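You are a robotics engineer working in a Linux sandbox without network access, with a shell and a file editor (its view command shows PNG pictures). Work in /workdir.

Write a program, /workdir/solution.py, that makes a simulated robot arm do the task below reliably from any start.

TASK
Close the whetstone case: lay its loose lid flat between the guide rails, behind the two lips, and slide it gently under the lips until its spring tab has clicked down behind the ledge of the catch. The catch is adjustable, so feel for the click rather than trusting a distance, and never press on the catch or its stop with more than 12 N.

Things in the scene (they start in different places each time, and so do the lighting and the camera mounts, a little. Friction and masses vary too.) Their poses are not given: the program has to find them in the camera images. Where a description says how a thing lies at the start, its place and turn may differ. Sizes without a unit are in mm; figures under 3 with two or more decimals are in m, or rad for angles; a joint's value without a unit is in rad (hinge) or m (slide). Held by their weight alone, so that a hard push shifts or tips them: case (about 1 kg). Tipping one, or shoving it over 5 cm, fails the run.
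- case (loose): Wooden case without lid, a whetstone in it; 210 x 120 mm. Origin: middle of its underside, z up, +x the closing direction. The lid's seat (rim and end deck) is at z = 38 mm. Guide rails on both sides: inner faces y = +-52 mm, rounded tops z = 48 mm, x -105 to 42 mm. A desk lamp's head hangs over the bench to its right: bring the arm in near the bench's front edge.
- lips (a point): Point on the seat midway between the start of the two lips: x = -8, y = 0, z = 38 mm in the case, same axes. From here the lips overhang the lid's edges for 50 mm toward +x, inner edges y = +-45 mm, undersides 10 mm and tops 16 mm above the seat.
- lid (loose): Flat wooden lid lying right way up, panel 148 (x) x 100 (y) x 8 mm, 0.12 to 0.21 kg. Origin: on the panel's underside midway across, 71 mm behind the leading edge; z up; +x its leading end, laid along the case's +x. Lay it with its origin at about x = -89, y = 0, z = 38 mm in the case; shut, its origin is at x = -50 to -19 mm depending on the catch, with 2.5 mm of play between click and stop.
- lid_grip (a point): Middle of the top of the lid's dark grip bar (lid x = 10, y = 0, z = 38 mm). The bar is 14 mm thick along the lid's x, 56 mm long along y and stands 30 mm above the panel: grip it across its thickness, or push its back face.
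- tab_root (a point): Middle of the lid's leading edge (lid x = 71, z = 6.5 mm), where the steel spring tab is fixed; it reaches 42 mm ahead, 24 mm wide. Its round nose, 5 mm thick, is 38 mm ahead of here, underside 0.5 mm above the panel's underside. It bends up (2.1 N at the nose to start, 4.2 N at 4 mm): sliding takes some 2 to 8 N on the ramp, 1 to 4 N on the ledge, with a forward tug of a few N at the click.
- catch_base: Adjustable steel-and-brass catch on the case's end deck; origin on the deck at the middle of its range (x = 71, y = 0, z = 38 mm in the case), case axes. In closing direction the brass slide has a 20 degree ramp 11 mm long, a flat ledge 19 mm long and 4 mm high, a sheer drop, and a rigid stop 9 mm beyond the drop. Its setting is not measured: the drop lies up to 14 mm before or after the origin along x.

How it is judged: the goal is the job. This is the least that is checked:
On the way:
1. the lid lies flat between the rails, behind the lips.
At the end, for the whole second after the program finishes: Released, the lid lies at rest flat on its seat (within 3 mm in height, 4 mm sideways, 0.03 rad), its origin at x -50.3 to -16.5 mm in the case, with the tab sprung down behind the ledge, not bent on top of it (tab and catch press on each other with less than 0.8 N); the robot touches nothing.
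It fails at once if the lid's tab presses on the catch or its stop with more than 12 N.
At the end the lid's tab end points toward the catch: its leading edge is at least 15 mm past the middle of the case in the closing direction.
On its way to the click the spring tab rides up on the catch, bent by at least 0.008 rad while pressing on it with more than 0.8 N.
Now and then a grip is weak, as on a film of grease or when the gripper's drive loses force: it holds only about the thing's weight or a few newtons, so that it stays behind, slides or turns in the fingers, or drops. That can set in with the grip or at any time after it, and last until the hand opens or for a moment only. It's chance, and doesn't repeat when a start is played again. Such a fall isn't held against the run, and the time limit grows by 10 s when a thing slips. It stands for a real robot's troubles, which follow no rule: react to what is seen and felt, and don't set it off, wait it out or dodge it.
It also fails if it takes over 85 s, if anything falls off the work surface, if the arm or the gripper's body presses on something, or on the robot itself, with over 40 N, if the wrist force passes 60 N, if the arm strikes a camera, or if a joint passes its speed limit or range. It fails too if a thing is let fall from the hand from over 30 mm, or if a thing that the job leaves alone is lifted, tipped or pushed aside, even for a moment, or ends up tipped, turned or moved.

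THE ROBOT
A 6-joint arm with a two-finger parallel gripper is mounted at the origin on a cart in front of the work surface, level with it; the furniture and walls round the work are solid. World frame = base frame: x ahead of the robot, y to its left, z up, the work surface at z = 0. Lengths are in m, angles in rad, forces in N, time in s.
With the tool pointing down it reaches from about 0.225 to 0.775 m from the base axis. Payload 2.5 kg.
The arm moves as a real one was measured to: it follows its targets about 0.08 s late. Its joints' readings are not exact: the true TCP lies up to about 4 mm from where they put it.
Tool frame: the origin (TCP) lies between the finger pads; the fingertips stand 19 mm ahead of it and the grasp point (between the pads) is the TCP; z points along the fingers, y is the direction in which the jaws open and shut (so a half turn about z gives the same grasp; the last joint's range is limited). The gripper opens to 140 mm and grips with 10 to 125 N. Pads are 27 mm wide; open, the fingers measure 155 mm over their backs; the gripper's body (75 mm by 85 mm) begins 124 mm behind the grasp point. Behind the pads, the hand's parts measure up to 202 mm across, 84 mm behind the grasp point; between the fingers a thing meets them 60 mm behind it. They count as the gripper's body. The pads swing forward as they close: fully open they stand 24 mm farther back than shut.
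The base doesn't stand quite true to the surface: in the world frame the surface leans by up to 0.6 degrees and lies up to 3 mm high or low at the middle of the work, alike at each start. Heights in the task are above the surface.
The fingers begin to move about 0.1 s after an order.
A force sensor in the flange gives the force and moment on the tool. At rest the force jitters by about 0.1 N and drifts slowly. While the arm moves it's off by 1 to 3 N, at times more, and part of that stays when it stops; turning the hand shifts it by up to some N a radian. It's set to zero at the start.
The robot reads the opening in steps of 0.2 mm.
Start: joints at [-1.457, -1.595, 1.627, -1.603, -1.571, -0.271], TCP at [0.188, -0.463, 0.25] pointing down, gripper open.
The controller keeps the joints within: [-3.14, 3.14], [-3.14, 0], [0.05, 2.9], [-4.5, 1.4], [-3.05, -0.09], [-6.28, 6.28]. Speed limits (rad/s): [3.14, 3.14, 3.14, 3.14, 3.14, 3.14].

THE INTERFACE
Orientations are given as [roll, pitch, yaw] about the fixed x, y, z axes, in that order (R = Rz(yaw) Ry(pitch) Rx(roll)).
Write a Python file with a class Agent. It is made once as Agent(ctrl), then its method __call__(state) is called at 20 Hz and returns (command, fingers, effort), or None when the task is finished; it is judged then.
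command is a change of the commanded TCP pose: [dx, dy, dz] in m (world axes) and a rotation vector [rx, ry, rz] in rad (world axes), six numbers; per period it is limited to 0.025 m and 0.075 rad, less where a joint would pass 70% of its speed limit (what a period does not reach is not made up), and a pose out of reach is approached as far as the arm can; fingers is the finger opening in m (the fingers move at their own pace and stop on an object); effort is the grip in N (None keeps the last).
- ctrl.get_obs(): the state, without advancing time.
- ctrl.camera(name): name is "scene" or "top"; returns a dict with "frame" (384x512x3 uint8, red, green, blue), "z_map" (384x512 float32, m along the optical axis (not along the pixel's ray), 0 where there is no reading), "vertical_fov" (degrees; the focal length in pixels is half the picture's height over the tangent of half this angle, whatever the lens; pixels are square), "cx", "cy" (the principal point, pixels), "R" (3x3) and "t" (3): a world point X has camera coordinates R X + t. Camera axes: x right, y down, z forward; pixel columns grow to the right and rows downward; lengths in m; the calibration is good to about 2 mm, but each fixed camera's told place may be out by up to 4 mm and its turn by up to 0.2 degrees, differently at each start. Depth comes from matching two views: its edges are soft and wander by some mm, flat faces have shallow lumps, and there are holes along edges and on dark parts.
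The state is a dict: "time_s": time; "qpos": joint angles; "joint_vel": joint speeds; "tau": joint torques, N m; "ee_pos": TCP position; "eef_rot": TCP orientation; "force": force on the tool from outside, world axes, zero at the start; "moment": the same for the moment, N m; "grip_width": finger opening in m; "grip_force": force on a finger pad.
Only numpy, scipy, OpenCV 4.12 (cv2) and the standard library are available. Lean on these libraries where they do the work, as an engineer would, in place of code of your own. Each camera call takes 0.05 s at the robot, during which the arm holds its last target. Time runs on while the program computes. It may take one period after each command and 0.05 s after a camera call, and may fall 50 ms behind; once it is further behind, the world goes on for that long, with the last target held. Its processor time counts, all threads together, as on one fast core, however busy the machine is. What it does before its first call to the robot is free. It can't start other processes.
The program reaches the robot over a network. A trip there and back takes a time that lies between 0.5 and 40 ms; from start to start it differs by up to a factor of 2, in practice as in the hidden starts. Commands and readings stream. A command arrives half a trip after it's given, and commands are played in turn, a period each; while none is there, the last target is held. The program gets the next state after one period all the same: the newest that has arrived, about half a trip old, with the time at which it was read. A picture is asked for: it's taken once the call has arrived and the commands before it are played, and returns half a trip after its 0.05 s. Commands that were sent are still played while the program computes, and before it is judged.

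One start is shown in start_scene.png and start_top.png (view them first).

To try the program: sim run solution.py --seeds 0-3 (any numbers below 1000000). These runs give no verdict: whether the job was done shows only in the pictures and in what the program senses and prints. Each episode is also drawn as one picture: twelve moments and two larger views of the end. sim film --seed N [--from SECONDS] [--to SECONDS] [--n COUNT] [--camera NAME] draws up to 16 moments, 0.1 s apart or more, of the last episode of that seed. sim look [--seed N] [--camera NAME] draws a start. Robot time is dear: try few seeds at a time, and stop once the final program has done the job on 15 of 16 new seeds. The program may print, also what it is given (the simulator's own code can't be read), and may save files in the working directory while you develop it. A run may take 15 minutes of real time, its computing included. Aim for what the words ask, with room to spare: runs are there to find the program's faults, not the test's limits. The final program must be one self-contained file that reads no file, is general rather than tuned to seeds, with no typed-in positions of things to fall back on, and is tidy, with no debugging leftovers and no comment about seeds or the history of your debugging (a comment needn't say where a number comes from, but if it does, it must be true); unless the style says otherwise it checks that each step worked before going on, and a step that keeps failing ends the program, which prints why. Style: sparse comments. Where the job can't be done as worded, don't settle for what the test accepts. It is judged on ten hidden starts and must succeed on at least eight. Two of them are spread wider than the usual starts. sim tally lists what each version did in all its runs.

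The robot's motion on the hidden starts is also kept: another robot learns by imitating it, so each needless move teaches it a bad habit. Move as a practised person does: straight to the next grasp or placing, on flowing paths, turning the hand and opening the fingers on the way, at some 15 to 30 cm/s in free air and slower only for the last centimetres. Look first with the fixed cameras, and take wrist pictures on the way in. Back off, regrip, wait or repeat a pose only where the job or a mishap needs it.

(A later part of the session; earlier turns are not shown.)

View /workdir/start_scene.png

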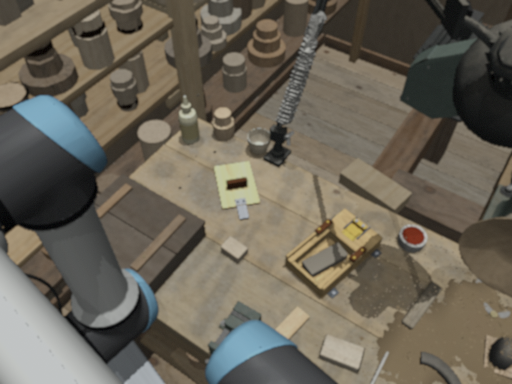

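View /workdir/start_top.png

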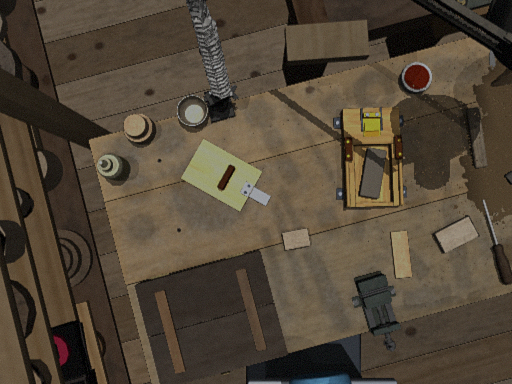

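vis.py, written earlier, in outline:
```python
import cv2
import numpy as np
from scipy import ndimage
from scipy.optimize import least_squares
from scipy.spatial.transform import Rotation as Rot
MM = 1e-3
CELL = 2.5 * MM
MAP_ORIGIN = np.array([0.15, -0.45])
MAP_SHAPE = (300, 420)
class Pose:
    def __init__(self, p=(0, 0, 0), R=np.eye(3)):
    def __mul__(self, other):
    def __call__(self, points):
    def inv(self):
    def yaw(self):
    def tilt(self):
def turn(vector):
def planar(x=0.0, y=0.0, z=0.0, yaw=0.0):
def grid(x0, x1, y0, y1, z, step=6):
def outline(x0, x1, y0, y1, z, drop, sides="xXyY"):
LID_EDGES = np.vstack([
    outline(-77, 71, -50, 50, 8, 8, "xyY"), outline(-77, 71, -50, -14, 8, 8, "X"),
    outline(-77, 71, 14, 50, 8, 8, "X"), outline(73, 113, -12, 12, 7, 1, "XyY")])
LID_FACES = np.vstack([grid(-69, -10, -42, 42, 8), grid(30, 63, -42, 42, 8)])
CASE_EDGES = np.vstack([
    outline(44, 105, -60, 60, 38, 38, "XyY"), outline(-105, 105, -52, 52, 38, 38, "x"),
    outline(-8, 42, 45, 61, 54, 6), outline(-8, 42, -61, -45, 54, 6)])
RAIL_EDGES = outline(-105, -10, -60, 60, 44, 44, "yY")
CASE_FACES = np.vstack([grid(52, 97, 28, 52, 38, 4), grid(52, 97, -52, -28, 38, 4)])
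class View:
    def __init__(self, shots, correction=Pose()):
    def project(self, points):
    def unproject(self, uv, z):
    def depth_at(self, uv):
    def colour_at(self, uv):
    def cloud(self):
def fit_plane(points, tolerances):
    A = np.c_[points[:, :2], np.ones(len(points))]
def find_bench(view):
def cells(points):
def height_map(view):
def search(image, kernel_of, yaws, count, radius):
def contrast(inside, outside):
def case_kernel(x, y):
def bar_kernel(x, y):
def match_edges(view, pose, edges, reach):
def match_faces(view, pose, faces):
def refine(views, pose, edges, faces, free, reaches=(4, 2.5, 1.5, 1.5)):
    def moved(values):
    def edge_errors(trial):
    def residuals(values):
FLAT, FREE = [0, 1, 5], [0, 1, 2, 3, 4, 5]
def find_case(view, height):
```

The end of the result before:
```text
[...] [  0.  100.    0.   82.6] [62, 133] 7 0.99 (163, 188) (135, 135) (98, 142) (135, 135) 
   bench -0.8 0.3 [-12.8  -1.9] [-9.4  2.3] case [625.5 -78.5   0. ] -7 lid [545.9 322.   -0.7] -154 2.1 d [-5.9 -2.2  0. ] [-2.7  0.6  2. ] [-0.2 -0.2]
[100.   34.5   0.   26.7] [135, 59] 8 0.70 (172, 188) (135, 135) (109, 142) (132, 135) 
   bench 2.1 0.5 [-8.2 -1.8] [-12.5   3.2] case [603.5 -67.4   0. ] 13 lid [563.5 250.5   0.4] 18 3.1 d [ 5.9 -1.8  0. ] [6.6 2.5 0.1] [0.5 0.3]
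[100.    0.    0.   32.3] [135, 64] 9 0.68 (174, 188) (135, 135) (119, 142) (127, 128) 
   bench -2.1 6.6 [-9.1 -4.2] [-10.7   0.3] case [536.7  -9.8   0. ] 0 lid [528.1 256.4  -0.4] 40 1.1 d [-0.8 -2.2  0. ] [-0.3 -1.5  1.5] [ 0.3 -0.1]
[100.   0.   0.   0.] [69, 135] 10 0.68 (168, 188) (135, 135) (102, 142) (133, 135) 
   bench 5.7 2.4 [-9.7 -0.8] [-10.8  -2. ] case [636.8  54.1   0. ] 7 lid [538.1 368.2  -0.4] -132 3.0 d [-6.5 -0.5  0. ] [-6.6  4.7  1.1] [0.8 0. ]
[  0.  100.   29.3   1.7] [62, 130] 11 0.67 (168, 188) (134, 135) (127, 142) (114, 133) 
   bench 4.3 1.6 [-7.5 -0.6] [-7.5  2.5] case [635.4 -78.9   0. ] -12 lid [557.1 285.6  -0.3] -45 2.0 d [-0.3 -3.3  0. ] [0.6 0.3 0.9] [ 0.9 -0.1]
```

```bash
cd /workdir; sed -i '/^    print(/d' vis.py; cat > exp_body.py <<'E'

import pickle, glob
from scipy.interpolate import BPoly
PERIOD=0.05
def rotvec(R): return Rot.from_matrix(R).as_rotvec()
def find_drop(view, case):
    xs=np.arange(66,105,.25)
    x,y=np.meshgrid(xs,[-10,10,-11,11,-9,9,0,-1,1])
    c=view.colour_at(view.project(case(np.dstack([x,y,0*x+49])*MM))[0]).clip(1)
    g=c[...,2]/c[...,0]
    s=ndimage.gaussian_filter1d(g[:6].mean(0)-g[6:].mean(0),6)
    return (xs[s.argmax()]-14.5)*MM
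DOWN=np.array([[0,1,0],[1,0,0],[0,0,-1.]])
class Agent:
    def __init__(s,ctrl):
        s.ctrl=ctrl; s.state=ctrl.get_obs(); s.fingers=.14; s.effort=60; s.log=[]; s.tag=''; s.pics={}
        s.g=s.run()
    def __call__(s,st):
        s.state=st
        r=next(s.g,None)
        if r is None:
            n=len(glob.glob('data/e*.pkl'))
            pickle.dump(dict(log=s.log,pics=s.pics,bench=(s.bench.p,s.bench.R),case=(s.case.p,s.case.R),grip=(s.grip.p,s.grip.R),drop=s.drop),open('data/e%d.pkl'%n,'wb')); print('saved',n)
        else: s.log.append((s.tag,st,s.target.p.copy(),s.target.R.copy()))
        return r
    def hand(s): return s.bench.inv()*Pose(s.state['ee_pos'],Rot.from_euler('xyz',s.state['eef_rot']).as_matrix())
    def step(s,pose=None):
        pose=pose or s.target
        c=np.r_[s.bench.R@(pose.p-s.target.p),s.bench.R@rotvec(pose.R@s.target.R.T)]
        s.target=pose
        return c,s.fingers,s.effort
    def wait(s,n):
        for _ in range(n): yield s.step()
    def move(s,via,goal,span=(0,1),speed=.28):
        u=np.linspace(0,1,200); a=s.target
        curve=BPoly(np.array([a.p,*via,goal.p])[:,None],[0,1]); rv=rotvec(goal.R@a.R.T)
        def share(u):
            w=np.clip((u-span[0])/(span[1]-span[0]),0,1); return w*w*(3-2*w)
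        d=np.hypot(np.linalg.norm(np.diff(curve(u),axis=0),axis=1)/speed,np.diff(share(u))*np.linalg.norm(rv)/1.45)+1e-9
        L=np.r_[0,np.cumsum(d)]; l=0
        while l<L[-1]:
            l+=PERIOD*min(1,np.sqrt(2*l/.4)+.05,np.sqrt(2*(L[-1]-l)/.8)+.02)
            w=np.interp(l,L,u)
            yield s.step(Pose(curve(w),turn(rv*share(w))@a.R))
    def shots(s,name,n=2):
        s.pics[name]=dict(top=[s.ctrl.camera('top') for _ in range(n)],scene=[s.ctrl.camera('scene') for _ in range(n)],st=s.state); return s.pics[name]
    def force(s): return s.case.R.T@s.bench.R.T@s.state['force']
    def run(s):
        d=s.shots('start')
        b=find_bench(View(d['top'])); bs=find_bench(View(d['scene']))
        s.bench=Pose((b.p+bs.p)/2,turn((rotvec(b.R)+rotvec(bs.R))/2))
        top=View(d['top'],b.inv()); H=height_map(top); case=s.case=find_case(top,H)[0]; lid=find_lid([top],H)[0]
        lid=planar(*lid.p[:2],0,lid.yaw); s.drop=find_drop(top,case); print('drop',s.drop)
        s.target=s.hand()
        s.grip=min([Pose((.01,0,.034),turn((0,0,a))@DOWN) for a in (0,np.pi)],key=lambda g:np.linalg.norm(rotvec((lid*g).R@s.target.R.T)))
        g=lid*s.grip; up=np.array([0,0,1.]); s.fingers=.045; s.tag='approach'
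        yield from s.move([g.p+up*.2,g.p+up*.15],g,(0,.7))
        yield from s.wait(2)
        s.tag='close'; s.fingers=0
        yield from s.wait(14)
        s.tag='carry'
        h=case*planar(-.089,0,.06)*s.grip
        yield from s.move([g.p+up*.15,h.p+up*.08],h,(.15,.9))
        s.tag='hover'
        yield from s.wait(5)
        d=s.shots('hover')
        top=View(d['top'],b.inv())
        seen,a,n=refine([top],s.hand()*s.grip.inv(),LID_EDGES,LID_FACES,FLAT,(5,3,2,1.5))
        e=case.inv()*seen; print('seen',e.p*1e3,e.yaw,a,n)
        if a>25: s.grip=seen.inv()*s.hand()
        yield from s.wait(3)
        yield from s.move([],case*planar(-.089,0,.056)*s.grip)
        yield from s.wait(3)
        s.tag='down'; f0=s.force()
        for i in range(60):
            if s.force()[2]-f0[2]>3: break
            yield s.step(Pose(s.target.p-up*.0005,s.target.R))
        s.tag='rest'
        yield from s.wait(6)
        for i in range(40):
            if s.force()[2]-f0[2]<2.5: break
            yield s.step(Pose(s.target.p+up*.0001,s.target.R))
        if MODE=='push':
            s.tag='open'; s.fingers=.026
            yield from s.wait(10)
        s.shots('laid'); f0=s.force()
        s.tag='slide'
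        for i in range(400):
            x=(case.inv()*s.target*s.grip.inv()).p[0]-(.006 if MODE=='push' else 0)
            near=x>s.drop-.114
            if s.force()[0]-f0[0]<(-5.5 if near else -11) or x>s.drop-.1: break
            yield s.step(Pose(s.target.p+case.R[:,0]*(.0002 if near else .0007),s.target.R))
        s.tag='stop'
        yield from s.wait(6)
        yield from s.move([],Pose(s.target.p-case.R[:,0]*.002,s.target.R))
        s.fingers=.045; s.tag='rel'
        yield from s.wait(10)
        yield from s.move([],Pose(s.target.p+up*.1,s.target.R))
        yield from s.wait(4)
        s.shots('end')
E
(cat vis.py; echo "MODE='hold'"; cat exp_body.py) > exp.py; sim run exp.py --seeds 1-1;(cat vis.py; echo "MODE='push'"; cat exp_body.py) > exp.py; sim run exp.py --seeds 4-4
cat > lg.py <<'E'
import pickle,sys,numpy as np
from vis import *
np.set_printoptions(precision=2,suppress=True,floatmode='fixed',sign=' ',linewidth=200)
d=pickle.load(open('data/e%s.pkl'%sys.argv[1],'rb')); B=Pose(*d['bench']);C=Pose(*d['case']);G=Pose(*d['grip'])
print('click at',d['drop']*1e3-106.5)
for i,(tag,st,p,R) in enumerate(d['log']):
    if tag in('approach','carry') and i%5: continue
    if tag=='slide' and i%2: continue
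    h=(B*C).inv()*Pose(st['ee_pos'],Rot.from_euler('xyz',st['eef_rot']).as_matrix())*G.inv()
    t=C.inv()*Pose(p,R)*G.inv(); W=(B*C).R.T
    print('%s %.2f'%(tag[:4],st['time_s']),'%.1f %.1f'%(t.p[0]*1e3,t.p[2]*1e3),h.p*1e3,W@st['force'],W@st['moment'],'%.1f %.0f'%(st['grip_width']*1e3,st['grip_force']))
E
python3 lg.py 0
```

```text
seed 1: ran (22.79 s, 0.54 s of it while the program computed)
  peaks (forces smoothed over 0.04 s; joint_speed as a share of its limit): {'wrist_N': 13.4, 'joint_speed': 0.41}
  printed:
    drop 0.07925
    seen [-89.51241792   2.84432662  59.82201285] 0.001435369341854623 70 72
    saved 0
seed 1 drawn, picture: /workdir/pics/film_13_1.png
1 run
seed 4: ran (22.66 s, 0.79 s of it while the program computed)
  peaks (forces smoothed over 0.04 s; joint_speed as a share of its limit): {'wrist_N': 26.58, 'joint_speed': 0.49}
  printed:
    drop 0.07925
    seen [-92.05065137   9.29664006  61.49942694] 0.006289183415290929 69 71
    saved 1
seed 4 drawn, picture: /workdir/pics/film_14_4.png
1 run
click at -27.25
appr 0.00 -408.7 220.7 [-408.99 -428.53  220.72] [ 0.00  0.00  0.00] [ 0.01  0.01  0.00] 140.1 0
appr 1.12 -398.6 219.9 [-406.45 -421.85  220.40] [ 0.09 -0.51 -0.64] [-0.11  0.04  0.02] 113.6 0
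appr 1.38 -375.0 218.0 [-390.25 -380.31  219.20] [ 0.37  0.18  0.57] [-0.10  0.02  0.01] 51.1 0
appr 1.62 -349.9 215.6 [-365.11 -315.51  217.15] [-0.68  0.73 -0.57] [-0.01 -0.00 -0.01] 45.1 0
appr 1.88 -324.9 212.7 [-340.00 -250.26  214.57] [ 0.18  0.76  1.49] [-0.01 -0.00 -0.01] 45.1 0
appr 2.12 -300.2 209.3 [-315.11 -185.30  211.52] [-1.19  0.74  0.17] [-0.01 -0.01 -0.01] 45.1 0
appr 2.38 -275.7 205.3 [-290.48 -120.89  207.90] [-0.75  0.27  0.88] [-0.00 -0.01 -0.01] 45.1 0
appr 2.62 -251.7 200.4 [-266.22  -57.32  203.52] [-1.32 -0.01  1.17] [-0.02  0.01 -0.02] 45.1 0
appr 2.88 -228.2 194.3 [-242.39    4.99  198.20] [-2.21 -0.12 -0.30] [-0.02  0.01 -0.02] 45.1 0
appr 3.12 -205.2 186.7 [-219.06   65.53  191.61] [-2.48 -1.83  0.73] [-0.01  0.00 -0.03] 45.1 0
appr 3.38 -182.8 176.8 [-196.32  123.72  183.23] [-3.99 -1.83 -0.56] [-0.03  0.02 -0.04] 45.1 0
appr 3.62 -161.3 163.4 [-174.29  178.95  172.20] [-4.37 -1.69 -1.70] [-0.02  0.01 -0.04] 45.1 0
appr 3.88 -140.6 142.8 [-153.04  230.66  156.63] [-6.69 -0.49 -0.91] [-0.02  0.02 -0.04] 45.1 0
appr 4.12 -122.7 99.9 [-132.70  278.79  130.31] [-7.31 -1.07  0.91] [-0.01  0.03 -0.05] 45.1 0
appr 4.38 -117.6 43.1 [-119.47  312.44   76.21] [-6.37  0.38  1.09] [ 0.07  0.00 -0.05] 45.1 0
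appr 4.62 -117.3 8.0 [-117.53  317.86   26.78] [-6.04 -0.26 -0.07] [-0.02  0.04 -0.04] 45.1 0
appr 4.88 -117.3 0.0 [-117.48  318.03    1.64] [-6.70 -0.14  0.03] [-0.03  0.05 -0.03] 45.1 0
clos 4.92 -117.3 0.0 [-117.54  318.01    0.23] [-7.52 -0.31 -0.55] [-0.03  0.05 -0.04] 45.1 0
clos 4.97 -117.3 0.0 [-117.47  318.03   -0.10] [-7.23 -0.64  0.16] [-0.02  0.04 -0.03] 45.1 0
clos 5.03 -117.3 0.0 [-117.38  318.07   -0.10] [-7.24 -0.49  0.26] [-0.02  0.04 -0.02] 45.1 0
clos 5.08 -117.3 0.0 [-117.33  318.07   -0.06] [-7.26 -0.31  0.23] [-0.02  0.04 -0.03] 42.8 0
clos 5.12 -117.3 0.0 [-117.31  318.09   -0.03] [-7.11 -0.42  0.45] [-0.03  0.04 -0.04] 31.1 0
clos 5.17 -117.3 0.0 [-117.18  318.03    0.05] [-7.00 -0.49  0.49] [-0.08 -0.03 -0.04] 18.4 0
clos 5.22 -117.3 0.0 [-117.01  318.21    0.36] [-6.60  0.62  0.68] [ 0.06 -0.08 -0.04] 11.3 60
clos 5.28 -117.3 0.0 [-117.05  318.21    0.31] [-7.02  0.46  4.06] [ 0.01  0.09 -0.04] 11.3 60
clos 5.33 -117.3 0.0 [-117.04  318.20    0.31] [-7.31  0.22  3.78] [ 0.03  0.07 -0.04] 11.3 60
clos 5.38 -117.3 0.0 [-117.04  318.20    0.31] [-7.28  0.26  3.36] [ 0.01  0.08 -0.03] 11.3 60
clos 5.42 -117.3 0.0 [-117.04  318.20    0.31] [-7.21  0.36  3.46] [ 0.02  0.07 -0.03] 11.3 60
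clos 5.47 -117.3 0.0 [-117.04  318.20    0.31] [-7.46  0.45  3.48] [ 0.03  0.07 -0.03] 11.3 60
clos 5.53 -117.3 0.0 [-117.05  318.21    0.30] [-7.07  0.28  3.59] [ 0.02  0.07 -0.05] 11.3 60
clos 5.58 -117.3 0.0 [-117.04  318.20    0.31] [-7.38  0.23  3.60] [ 0.02  0.07 -0.04] 11.3 60
carr 5.62 -117.3 0.7 [-117.04  318.20    0.31] [-7.17  0.45  3.59] [ 0.03  0.07 -0.03] 11.3 60
carr 5.88 -116.8 28.4 [-117.67  317.64    6.76] [-7.61  0.06 -2.69] [ 0.00  0.05 -0.04] 11.3 60
carr 6.12 -113.0 79.4 [-115.98  304.21   48.60] [-7.34  1.98 -2.09] [ 0.17  0.06 -0.05] 11.3 60
carr 6.38 -108.4 105.8 [-110.97  255.04   92.05] [-8.13  0.46 -1.44] [-0.00  0.03 -0.04] 11.3 60
carr 6.62 -104.0 116.1 [-106.63  198.44  110.97] [-5.17 -0.58 -1.42] [-0.04  0.04 -0.05] 11.3 60
carr 6.88 -99.4 116.1 [-102.20  141.78  117.03] [-3.83 -1.09 -1.21] [-0.02  0.03 -0.05] 11.3 60
carr 7.12 -94.3 105.2 [-97.43  84.88 113.05] [-4.35  0.00 -0.01] [-0.03  0.03 -0.04] 11.3 60
carr 7.38 -90.4 82.7 [-92.59  33.52  97.56] [-2.99 -1.91 -0.85] [-0.09  0.01 -0.02] 11.3 60
carr 7.62 -89.4 60.7 [-89.83   5.75  72.27] [-2.45 -1.74 -2.14] [-0.12  0.01 -0.02] 11.3 60
hove 7.72 -89.4 60.0 [-89.66   3.21  63.85] [-1.69 -1.52 -1.46] [-0.09  0.03 -0.03] 11.3 60
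hove 7.78 -89.4 60.0 [-89.70   2.92  61.21] [-1.98 -1.28 -1.43] [-0.06  0.04 -0.03] 11.3 60
hove 7.83 -89.4 60.0 [-89.71   2.86  60.05] [-2.39 -0.63 -1.19] [-0.03  0.04 -0.03] 11.3 60
hove 7.88 -89.4 60.0 [-89.63   2.86  59.78] [-1.98 -1.01 -1.37] [-0.04  0.03 -0.03] 11.3 60
hove 7.92 -89.4 60.0 [-89.55   2.85  59.79] [-2.25 -1.25 -1.16] [-0.03  0.04 -0.02] 11.3 60
hove 7.97 -89.4 60.0 [-89.51   2.84  59.82] [-1.84 -1.21 -1.14] [-0.03  0.02 -0.02] 11.3 60
hove 8.38 -89.4 60.0 [-89.49   2.85  59.86] [-2.18 -1.15 -0.99] [-0.04  0.02 -0.02] 11.3 60
hove 8.43 -89.4 60.0 [-89.49   2.85  59.86] [-2.09 -1.46 -1.07] [-0.03  0.02 -0.03] 11.3 60
hove 8.47 -89.3 59.4 [-89.49   2.85  59.86] [-1.86 -1.28 -1.05] [-0.03  0.03 -0.03] 11.3 60
hove 8.53 -89.1 57.6 [-89.49   2.86  59.86] [-2.02 -1.13 -1.11] [-0.03  0.03 -0.03] 11.3 60
hove 8.57 -89.0 56.0 [-89.44   2.75  59.74] [-2.04 -1.23 -0.92] [-0.01  0.03 -0.02] 11.3 60
hove 8.62 -89.0 56.0 [-89.28   2.23  59.06] [-1.95 -0.45 -0.40] [ 0.03  0.03 -0.03] 11.3 60
hove 8.68 -89.0 56.0 [-89.17   1.23  57.65] [-2.46 -1.31 -1.44] [-0.02  0.02 -0.03] 11.3 60
hove 8.72 -89.0 56.0 [-89.22   0.41  56.36] [-2.25 -1.30 -2.15] [-0.08  0.03 -0.03] 11.3 60
down 8.78 -89.0 55.5 [-89.23   0.11  55.89] [-2.33 -0.94 -1.85] [-0.04  0.04 -0.03] 11.3 60
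down 8.82 -89.0 55.0 [-89.17   0.04  55.82] [-2.42 -0.94 -1.25] [-0.02  0.03 -0.04] 11.3 60
down 8.88 -89.0 54.5 [-89.11   0.02  55.73] [-2.41 -0.87 -0.89] [-0.03  0.02 -0.04] 11.3 60
down 8.93 -89.0 54.0 [-89.08   0.02  55.37] [-2.79 -0.86 -1.27] [-0.02  0.03 -0.03] 11.3 60
down 8.97 -89.0 53.5 [-89.10   0.03  54.90] [-2.84 -0.82 -1.62] [-0.02  0.02 -0.04] 11.3 60
down 9.03 -89.0 53.0 [-89.11   0.03  54.40] [-2.29 -1.16 -1.70] [-0.03  0.04 -0.03] 11.3 60
down 9.07 -89.0 52.5 [-89.11   0.04  53.90] [-2.37 -1.24 -1.52] [-0.03  0.03 -0.03] 11.3 60
down 9.12 -89.0 52.0 [-89.12   0.03  53.40] [-2.64 -1.10 -1.22] [-0.02  0.02 -0.03] 11.3 60
down 9.18 -89.0 51.5 [-89.12   0.04  52.90] [-1.93 -1.34 -1.16] [-0.03  0.04 -0.03] 11.3 60
down 9.22 -89.0 51.0 [-89.12   0.03  52.39] [-1.82 -0.97 -1.04] [-0.04  0.03 -0.03] 11.3 60
down 9.28 -89.0 50.5 [-89.12   0.04  51.90] [-2.47 -0.80 -1.43] [-0.02  0.03 -0.04] 11.3 60
down 9.32 -89.0 50.0 [-89.12   0.04  51.39] [-2.61 -0.72 -1.05] [-0.02  0.03 -0.05] 11.3 60
down 9.38 -89.0 49.5 [-89.12   0.04  50.89] [-2.55 -1.58 -1.13] [-0.04  0.03 -0.03] 11.3 60
down 9.43 -89.0 49.0 [-89.12   0.04  50.39] [-2.64 -0.84 -1.51] [-0.02  0.02 -0.03] 11.3 60
down 9.47 -89.0 48.5 [-89.12   0.04  49.89] [-2.23 -1.21 -1.23] [-0.03  0.04 -0.03] 11.3 60
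down 9.53 -89.0 48.0 [-89.12   0.03  49.39] [-2.44 -1.15 -1.32] [-0.03  0.03 -0.03] 11.3 60
down 9.57 -89.0 47.5 [-89.12   0.04  48.89] [-2.17 -0.68 -0.79] [-0.03  0.03 -0.03] 11.3 60
down 9.62 -89.0 47.0 [-89.12   0.04  48.40] [-2.19 -1.06 -0.67] [-0.04  0.03 -0.03] 11.3 60
down 9.68 -89.0 46.5 [-89.11   0.04  47.90] [-1.87 -0.69 -1.12] [-0.03  0.03 -0.03] 11.3 60
down 9.72 -89.0 46.0 [-89.12   0.04  47.39] [-1.91 -1.04 -0.99] [-0.04  0.03 -0.02] 11.3 60
down 9.78 -89.0 45.5 [-89.12   0.04  46.90] [-2.76 -0.92 -0.58] [-0.03  0.03 -0.04] 11.3 60
down 9.82 -89.0 45.0 [-89.12   0.04  46.40] [-2.58 -0.97 -0.82] [-0.04  0.03 -0.04] 11.3 60
down 9.88 -89.0 44.5 [-89.12   0.04  45.90] [-2.70 -0.96 -0.96] [-0.02  0.04 -0.05] 11.3 60
down 9.93 -89.0 44.0 [-89.12   0.04  45.40] [-2.95 -1.04 -1.20] [-0.04  0.03 -0.03] 11.3 60
down 9.97 -89.0 43.5 [-89.12   0.04  44.89] [-2.81 -1.09 -1.62] [-0.02  0.03 -0.03] 11.3 60
down 10.03 -89.0 43.0 [-89.12   0.03  44.39] [-2.64 -1.25 -1.44] [-0.02  0.02 -0.04] 11.3 60
down 10.07 -89.0 42.5 [-89.12   0.04  43.89] [-2.18 -1.32 -1.22] [-0.03  0.02 -0.03] 11.3 60
down 10.12 -89.0 42.0 [-89.12   0.04  43.40] [-2.33 -1.12 -0.79] [-0.02  0.02 -0.04] 11.3 60
down 10.18 -89.0 41.5 [-89.12   0.04  42.89] [-2.08 -1.08 -0.87] [-0.03  0.02 -0.02] 11.3 60
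down 10.22 -89.0 41.0 [-89.11   0.03  42.40] [-1.96 -1.36 -1.35] [-0.03  0.03 -0.02] 11.3 60
down 10.28 -89.0 40.5 [-89.12   0.04  41.90] [-2.01 -1.58 -1.49] [-0.03  0.03 -0.02] 11.3 60
down 10.32 -89.0 40.0 [-89.12   0.04  41.40] [-1.99 -1.42 -0.98] [-0.03  0.03 -0.03] 11.3 60
down 10.38 -89.0 39.5 [-89.12   0.04  40.89] [-1.94 -1.17 -1.22] [-0.02  0.02 -0.02] 11.3 60
down 10.43 -89.0 39.0 [-89.12   0.04  40.40] [-2.09 -1.09 -0.92] [-0.02  0.02 -0.02] 11.3 60
down 10.47 -89.0 38.5 [-89.11   0.04  39.90] [-1.85 -1.01 -1.18] [-0.03  0.03 -0.03] 11.3 60
down 10.53 -89.0 38.0 [-89.12   0.04  39.40] [-2.28 -1.00 -1.08] [-0.03  0.03 -0.04] 11.3 60
down 10.57 -89.0 37.5 [-89.11   0.04  38.90] [-2.18 -0.90 -1.34] [-0.03  0.03 -0.02] 11.3 60
rest 10.62 -89.0 37.5 [-89.08   0.04  38.42] [-1.57 -0.48  2.87] [ 0.14  0.16 -0.01] 11.3 60
rest 10.68 -89.0 37.5 [-88.91   0.03  38.23] [-5.15  0.28 10.71] [ 0.42  1.37 -0.01] 11.3 61
rest 10.72 -89.0 37.5 [-88.85   0.02  38.18] [-6.64  0.32 13.52] [ 0.46  1.91 -0.02] 11.3 62
rest 10.78 -89.0 37.5 [-88.78  -0.01  38.19] [-6.06  0.22 12.72] [ 0.42  1.77 -0.04] 11.3 61
rest 10.82 -89.0 37.5 [-88.77  -0.01  38.19] [-6.23  0.31 12.52] [ 0.42  1.76 -0.02] 11.3 61
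rest 10.88 -89.0 37.5 [-88.77  -0.01  38.19] [-6.03  0.37 12.41] [ 0.41  1.74 -0.03] 11.3 61
rest 10.93 -89.0 37.6 [-88.78  -0.01  38.19] [-5.97  0.17 12.53] [ 0.41  1.74 -0.05] 11.3 61
rest 10.97 -89.0 37.7 [-88.78  -0.01  38.19] [-5.86  0.24 12.78] [ 0.42  1.74 -0.03] 11.3 61
rest 11.03 -89.0 37.8 [-88.78  -0.01  38.20] [-5.40  0.34 11.41] [ 0.38  1.60 -0.03] 11.3 61
rest 11.07 -89.0 37.9 [-88.80  -0.00  38.23] [-5.06 -0.06 10.00] [ 0.33  1.41 -0.02] 11.3 61
rest 11.12 -89.0 38.0 [-88.82  -0.01  38.25] [-4.47 -0.00  8.56] [ 0.29  1.22 -0.02] 11.3 61
rest 11.18 -89.0 38.1 [-88.84  -0.01  38.28] [-4.13 -0.28  7.32] [ 0.24  1.04 -0.02] 11.3 61
rest 11.22 -89.0 38.2 [-88.86   0.00  38.31] [-3.87 -0.58  6.05] [ 0.20  0.87 -0.03] 11.3 61
rest 11.28 -89.0 38.3 [-88.89  -0.00  38.34] [-3.61 -0.47  4.82] [ 0.15  0.72 -0.03] 11.3 61
rest 11.32 -89.0 38.4 [-88.91   0.00  38.38] [-2.79 -0.79  3.70] [ 0.11  0.56 -0.03] 11.3 61
rest 11.38 -89.0 38.5 [-88.94   0.00  38.40] [-2.27 -0.69  2.70] [ 0.07  0.41 -0.01] 11.3 60
rest 11.43 -89.0 38.6 [-88.95   0.00  38.45] [-2.07 -0.74  1.40] [ 0.03  0.26 -0.02] 11.3 60
slid 11.88 -87.6 38.6 [-89.06   0.02  38.52] [-1.60 -1.24 -0.92] [-0.05  0.00 -0.02] 11.3 60
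slid 11.97 -86.2 38.6 [-88.40   0.02  38.53] [-2.13 -1.68 -0.60] [-0.06  0.13 -0.02] 11.3 60
slid 12.07 -84.8 38.6 [-87.04   0.01  38.53] [-2.15 -1.28 -0.62] [-0.06  0.16 -0.03] 11.3 60
slid 12.18 -83.4 38.6 [-85.64   0.01  38.54] [-2.74 -1.28 -0.34] [-0.04  0.19 -0.03] 11.3 60
slid 12.28 -82.0 38.6 [-84.23  -0.00  38.54] [-2.77 -1.09 -0.15] [-0.06  0.21 -0.03] 11.3 60
slid 12.38 -80.6 38.6 [-82.83   0.00  38.55] [-3.02 -1.53 -0.02] [-0.05  0.24 -0.03] 11.3 60
slid 12.47 -79.2 38.6 [-81.43  -0.00  38.56] [-3.19 -1.17  0.70] [-0.06  0.26 -0.03] 11.3 60
slid 12.57 -77.8 38.6 [-80.03  -0.00  38.56] [-3.14 -0.78  1.15] [-0.06  0.27 -0.04] 11.3 60
slid 12.68 -76.4 38.6 [-78.63  -0.00  38.57] [-3.13 -0.43  1.49] [-0.06  0.29 -0.04] 11.3 60
slid 12.78 -75.0 38.6 [-77.23  -0.00  38.57] [-3.62 -0.92  0.94] [-0.06  0.31 -0.04] 11.3 60
slid 12.88 -73.6 38.6 [-75.82  -0.01  38.58] [-3.14 -0.72  0.57] [-0.04  0.32 -0.04] 11.3 60
slid 12.97 -72.2 38.6 [-74.43  -0.01  38.58] [-2.75 -1.08  0.76] [-0.04  0.34 -0.04] 11.3 60
slid 13.07 -70.8 38.6 [-73.03  -0.00  38.59] [-3.31 -0.68  0.98] [-0.04  0.35 -0.04] 11.3 60
slid 13.18 -69.4 38.6 [-71.63  -0.01  38.59] [-3.38 -1.07  0.94] [-0.05  0.36 -0.04] 11.3 60
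slid 13.28 -68.0 38.6 [-70.24  -0.01  38.59] [-3.15 -0.82  0.97] [-0.04  0.39 -0.04] 11.3 60
slid 13.38 -66.6 38.6 [-68.82  -0.01  38.60] [-3.02 -0.71  1.23] [-0.05  0.39 -0.04] 11.3 60
slid 13.47 -65.2 38.6 [-67.43  -0.01  38.61] [-3.33 -0.98  1.47] [-0.04  0.40 -0.04] 11.3 60
slid 13.57 -63.8 38.6 [-66.03  -0.02  38.60] [-3.26 -1.07  1.19] [-0.04  0.43 -0.04] 11.3 60
slid 13.68 -62.4 38.6 [-64.63  -0.01  38.60] [-3.06 -1.14  1.17] [-0.04  0.43 -0.03] 11.3 60
slid 13.78 -61.0 38.6 [-63.24  -0.02  38.61] [-2.85 -0.67  0.58] [-0.02  0.43 -0.05] 11.3 60
slid 13.88 -59.6 38.6 [-61.83  -0.02  38.61] [-2.89 -0.79  0.81] [-0.03  0.45 -0.03] 11.3 60
slid 13.97 -58.2 38.6 [-60.44  -0.02  38.61] [-3.06 -0.78  1.01] [-0.04  0.45 -0.04] 11.3 60
slid 14.07 -56.8 38.6 [-59.03  -0.01  38.61] [-3.30 -0.54  1.22] [-0.03  0.46 -0.04] 11.3 60
slid 14.18 -55.4 38.6 [-57.64  -0.02  38.61] [-3.45 -0.67  2.23] [-0.04  0.56 -0.03] 11.3 60
slid 14.28 -54.0 38.6 [-56.19  -0.05  38.74] [-5.17 -0.70  4.56] [-0.02  0.90 -0.04] 11.3 61
slid 14.38 -52.6 38.6 [-54.76  -0.06  38.81] [-5.60 -0.96  4.43] [-0.02  0.88 -0.05] 11.3 61
slid 14.47 -51.2 38.6 [-53.36  -0.07  38.84] [-5.79 -0.69  4.13] [-0.03  0.92 -0.03] 11.3 61
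slid 14.57 -49.8 38.6 [-51.96  -0.07  38.86] [-5.67 -0.52  4.73] [-0.02  0.96 -0.05] 11.3 61
slid 14.68 -48.4 38.6 [-50.51  -0.08  38.90] [-4.60 -0.65  4.80] [-0.03  0.76 -0.04] 11.3 61
slid 14.78 -47.0 38.6 [-49.01  -0.09  38.96] [-4.74 -0.93  5.01] [-0.03  0.84 -0.04] 11.3 61
slid 14.88 -45.6 38.6 [-47.56  -0.09  38.98] [-4.05 -0.77  5.13] [-0.04  0.54 -0.05] 11.3 61
slid 14.97 -44.2 38.6 [-46.16  -0.09  38.99] [-4.30 -1.01  5.59] [-0.03  0.59 -0.04] 11.3 61
slid 15.07 -42.8 38.6 [-44.76  -0.10  39.00] [-4.13 -1.08  5.46] [-0.04  0.61 -0.02] 11.3 61
slid 15.18 -41.4 38.6 [-43.36  -0.10  39.01] [-4.40 -1.50  5.52] [-0.04  0.63 -0.03] 11.3 61
slid 15.28 -40.0 38.6 [-41.96  -0.10  39.00] [-4.77 -0.81  4.91] [-0.03  0.63 -0.03] 11.3 61
slid 15.38 -38.6 38.6 [-40.56  -0.10  39.01] [-3.92 -1.62  5.30] [-0.04  0.64 -0.03] 11.3 61
slid 15.47 -37.2 38.6 [-39.16  -0.09  39.02] [-4.17 -1.56  5.67] [-0.03  0.65 -0.04] 11.3 61
slid 15.57 -35.8 38.6 [-37.77  -0.09  39.01] [-4.53 -1.34  5.28] [-0.03  0.66 -0.03] 11.3 61
slid 15.68 -34.4 38.6 [-36.36  -0.10  39.02] [-4.72 -1.27  5.49] [-0.03  0.68 -0.04] 11.3 61
slid 15.78 -34.0 38.6 [-34.97  -0.10  39.02] [-4.58 -0.86  4.84] [-0.02  0.68 -0.05] 11.3 61
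slid 15.88 -33.6 38.6 [-34.04  -0.11  39.03] [-4.85 -1.23  5.38] [-0.03  0.68 -0.04] 11.3 61
slid 15.97 -33.2 38.6 [-33.63  -0.10  39.02] [-4.97 -1.14  5.46] [-0.02  0.69 -0.04] 11.3 61
slid 16.07 -32.8 38.6 [-33.23  -0.10  39.03] [-5.10 -1.33  5.49] [-0.03  0.69 -0.05] 11.3 61
slid 16.18 -32.4 38.6 [-32.83  -0.10  39.03] [-5.12 -1.40  5.71] [-0.03  0.69 -0.04] 11.3 61
slid 16.27 -32.0 38.6 [-32.43  -0.10  39.04] [-4.94 -1.09  5.75] [-0.02  0.70 -0.05] 11.3 61
slid 16.38 -31.6 38.6 [-32.04  -0.10  39.03] [-4.92 -1.46  6.16] [-0.03  0.70 -0.05] 11.3 61
slid 16.48 -31.2 38.6 [-31.64  -0.10  39.03] [-5.07 -1.36  5.66] [-0.03  0.70 -0.05] 11.3 61
slid 16.57 -30.8 38.6 [-31.23  -0.10  39.04] [-4.68 -1.14  5.79] [-0.03  0.70 -0.05] 11.3 61
slid 16.68 -30.4 38.6 [-30.84  -0.10  39.03] [-5.18 -1.25  5.86] [-0.03  0.71 -0.05] 11.3 61
slid 16.77 -30.0 38.6 [-30.43  -0.10  39.03] [-4.78 -1.38  5.88] [-0.03  0.70 -0.04] 11.3 61
slid 16.88 -29.6 38.6 [-30.03  -0.10  39.04] [-4.89 -1.27  5.82] [-0.03  0.65 -0.06] 11.3 61
slid 16.98 -29.2 38.6 [-29.58  -0.10  39.06] [-4.43 -1.34  5.67] [-0.03  0.53 -0.04] 11.3 61
slid 17.07 -28.8 38.6 [-29.12  -0.10  39.08] [-3.67 -1.48  5.36] [-0.03  0.33 -0.05] 11.3 61
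slid 17.18 -28.4 38.6 [-28.65  -0.10  39.10] [-2.96 -0.81  5.18] [-0.03  0.10 -0.05] 11.3 61
slid 17.27 -28.0 38.6 [-28.18  -0.10  39.10] [-2.77 -0.93  5.24] [-0.05 -0.08 -0.05] 11.3 61
slid 17.38 -27.6 38.6 [-27.73  -0.10  39.10] [-1.49 -1.12  4.00] [-0.04 -0.36 -0.04] 11.3 61
slid 17.48 -27.2 38.6 [-27.37  -0.08  39.02] [-1.28 -0.91  2.94] [-0.06 -0.35 -0.03] 11.3 60
slid 17.57 -26.8 38.6 [-27.14  -0.06  38.87] [-2.07 -1.11  1.78] [-0.08 -0.08 -0.03] 11.3 60
slid 17.68 -26.4 38.6 [-26.97  -0.05  38.71] [-3.35 -1.23  1.34] [-0.09  0.37 -0.02] 11.3 60
slid 17.77 -26.0 38.6 [-26.73  -0.03  38.61] [-3.71 -0.73  1.50] [-0.05  0.59 -0.03] 11.3 60
slid 17.88 -25.6 38.6 [-26.34  -0.02  38.61] [-3.52 -0.89  1.57] [-0.06  0.60 -0.03] 11.3 60
slid 17.98 -25.2 38.6 [-25.94  -0.02  38.61] [-3.73 -0.75  1.64] [-0.05  0.59 -0.05] 11.3 60
slid 18.07 -24.8 38.6 [-25.53  -0.02  38.61] [-3.62 -0.48  1.87] [-0.05  0.59 -0.04] 11.3 60
slid 18.18 -24.4 38.6 [-25.13  -0.02  38.61] [-3.51 -1.16  1.65] [-0.05  0.60 -0.04] 11.3 60
slid 18.27 -24.0 38.6 [-24.73  -0.02  38.61] [-3.21 -1.16  1.64] [-0.05  0.59 -0.04] 11.3 60
slid 18.38 -23.6 38.6 [-24.35  -0.01  38.60] [-4.26 -1.35  2.01] [-0.05  0.85 -0.05] 11.3 60
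slid 18.48 -23.2 38.6 [-24.22  -0.02  38.50] [-6.75 -1.43  2.88] [-0.08  1.63 -0.04] 11.3 60
slid 18.57 -22.8 38.6 [-23.87  -0.02  38.50] [-6.35 -1.13  2.35] [-0.06  1.53 -0.04] 11.3 60
slid 18.68 -22.4 38.6 [-23.47  -0.01  38.50] [-6.12 -1.47  2.27] [-0.05  1.53 -0.04] 11.3 60
slid 18.77 -22.0 38.6 [-23.06  -0.01  38.51] [-6.20 -1.40  2.23] [-0.05  1.52 -0.03] 11.3 60
slid 18.88 -21.6 38.6 [-22.66  -0.01  38.51] [-6.20 -1.55  2.39] [-0.05  1.53 -0.03] 11.3 60
slid 18.98 -21.2 38.6 [-22.26  -0.01  38.51] [-5.99 -1.63  2.54] [-0.06  1.52 -0.03] 11.3 60
slid 19.07 -20.8 38.6 [-21.87  -0.01  38.50] [-5.87 -1.99  2.31] [-0.05  1.53 -0.04] 11.3 60
stop 19.18 -20.6 38.6 [-21.46  -0.01  38.51] [-6.15 -1.84  2.62] [-0.04  1.53 -0.03] 11.3 60
stop 19.23 -20.6 38.6 [-21.27  -0.01  38.50] [-5.89 -1.82  2.38] [-0.05  1.52 -0.04] 11.3 60
stop 19.27 -20.6 38.6 [-21.10  -0.01  38.50] [-5.63 -1.78  2.25] [-0.05  1.50 -0.04] 11.3 60
stop 19.32 -20.6 38.6 [-21.06  -0.01  38.50] [-5.86 -1.73  2.34] [-0.04  1.52 -0.03] 11.3 60
stop 19.38 -20.6 38.6 [-21.05  -0.01  38.50] [-5.89 -1.80  2.42] [-0.05  1.52 -0.04] 11.3 60
stop 19.43 -20.6 38.6 [-21.05  -0.00  38.51] [-5.76 -1.62  2.42] [-0.05  1.52 -0.01] 11.3 60
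stop 19.48 -21.3 38.6 [-21.05  -0.00  38.51] [-5.69 -1.37  2.25] [-0.06  1.52 -0.04] 11.3 60
stop 19.52 -22.6 38.6 [-21.05  -0.01  38.51] [-5.73 -1.95  2.17] [-0.05  1.51 -0.03] 11.3 60
rel 19.57 -22.6 38.6 [-21.14  -0.06  38.52] [-3.07 -1.60  1.16] [-0.08  0.71 -0.03] 11.3 60
rel 19.62 -22.6 38.6 [-21.46  -0.08  38.63] [-1.15 -1.75  1.67] [-0.04 -0.13 -0.03] 11.3 60
rel 19.68 -22.6 38.6 [-22.12  -0.04  38.70] [-2.44 -1.57  1.56] [-0.05  0.02 -0.03] 11.3 60
rel 19.73 -22.6 38.6 [-22.42  -0.03  38.71] [-2.83 -1.45 -0.13] [-0.08  0.03 -0.04] 13.8 12
rel 19.77 -22.6 38.6 [-22.57   0.00  38.64] [-2.47 -1.72 -0.36] [-0.03  0.03 -0.03] 25.3 0
rel 19.82 -22.6 38.6 [-22.60   0.00  38.61] [-2.60 -1.64 -0.00] [-0.02  0.02 -0.03] 38.0 0
rel 19.88 -22.6 38.6 [-22.60   0.00  38.60] [-2.40 -1.48  0.02] [-0.03  0.02 -0.04] 44.6 0
rel 19.93 -22.6 38.6 [-22.60   0.00  38.60] [-2.55 -1.59 -0.45] [-0.03  0.03 -0.03] 45.1 0
rel 19.98 -22.6 38.6 [-22.60   0.00  38.60] [-2.64 -1.75 -0.10] [-0.03  0.02 -0.03] 45.1 0
rel 20.02 -22.6 38.6 [-22.59  -0.01  38.60] [-2.61 -1.48 -0.22] [-0.02  0.03 -0.02] 45.1 0
rel 20.07 -22.6 39.3 [-22.60   0.00  38.59] [-2.61 -1.83 -0.08] [-0.03  0.02 -0.03] 45.1 0
rel 20.12 -22.6 41.6 [-22.60   0.00  38.59] [-2.73 -1.64  0.05] [-0.04  0.02 -0.03] 45.1 0
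rel 20.18 -22.6 45.5 [-22.68   0.02  38.73] [-2.86 -1.48 -0.01] [-0.03  0.02 -0.03] 45.1 0
rel 20.23 -22.6 51.1 [-22.74   0.03  39.58] [-2.58 -1.16 -0.38] [-0.03  0.01 -0.03] 45.1 0
rel 20.27 -22.6 58.4 [-22.83   0.05  41.72] [-2.27 -0.77 -1.07] [-0.02  0.01 -0.02] 45.1 0
rel 20.32 -22.6 67.4 [-22.88   0.06  45.50] [-2.10 -1.14 -1.41] [-0.01  0.02 -0.03] 45.1 0
rel 20.38 -22.6 78.2 [-22.89   0.06  50.96] [-1.90 -1.19 -1.06] [-0.01  0.02 -0.04] 45.1 0
rel 20.43 -22.6 88.7 [-22.86   0.05  58.16] [-1.15 -0.13 -2.49] [-0.01  0.02 -0.03] 45.1 0
rel 20.48 -22.6 98.4 [-22.84   0.05  67.06] [-1.71 -1.59 -1.69] [-0.02  0.03 -0.03] 45.1 0
rel 20.52 -22.6 107.0 [-22.71   0.03  77.30] [-1.83 -0.49  0.14] [-0.03  0.03 -0.03] 45.1 0
rel 20.57 -22.6 114.7 [-22.53  -0.01  87.73] [-2.61 -2.12 -0.09] [-0.02  0.02 -0.03] 45.1 0
rel 20.62 -22.6 121.5 [-22.42  -0.04  97.49] [-2.73 -2.98  0.13] [-0.02  0.02 -0.03] 45.1 0
rel 20.68 -22.6 127.2 [-22.40  -0.04 106.28] [-2.69 -1.36  0.86] [-0.03  0.03 -0.03] 45.1 0
rel 20.73 -22.6 132.0 [-22.39  -0.04 114.09] [-2.32 -1.70  0.53] [-0.02  0.02 -0.04] 45.1 0
rel 20.77 -22.6 135.7 [-22.40  -0.04 120.90] [-2.34 -0.82  0.19] [-0.02  0.02 -0.04] 45.1 0
rel 20.82 -22.6 138.2 [-22.41  -0.04 126.72] [-2.55 -1.37  0.47] [-0.02  0.02 -0.02] 45.1 0
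rel 20.88 -22.6 138.6 [-22.41  -0.04 131.52] [-2.97 -2.32 -0.54] [-0.01  0.01 -0.03] 45.1 0
rel 20.93 -22.6 138.6 [-22.42  -0.04 135.25] [-2.39 -1.37  0.39] [-0.02  0.03 -0.04] 45.1 0
rel 20.98 -22.6 138.6 [-22.36  -0.05 137.67] [-1.87 -0.99  0.92] [-0.02  0.02 -0.03] 45.1 0
rel 21.02 -22.6 138.6 [-22.39  -0.04 138.57] [-1.87 -1.01  0.33] [-0.02  0.03 -0.03] 45.1 0
rel 21.07 -22.6 138.6 [-22.50  -0.02 138.70] [-2.15 -1.29  0.02] [-0.01  0.02 -0.03] 45.1 0
```

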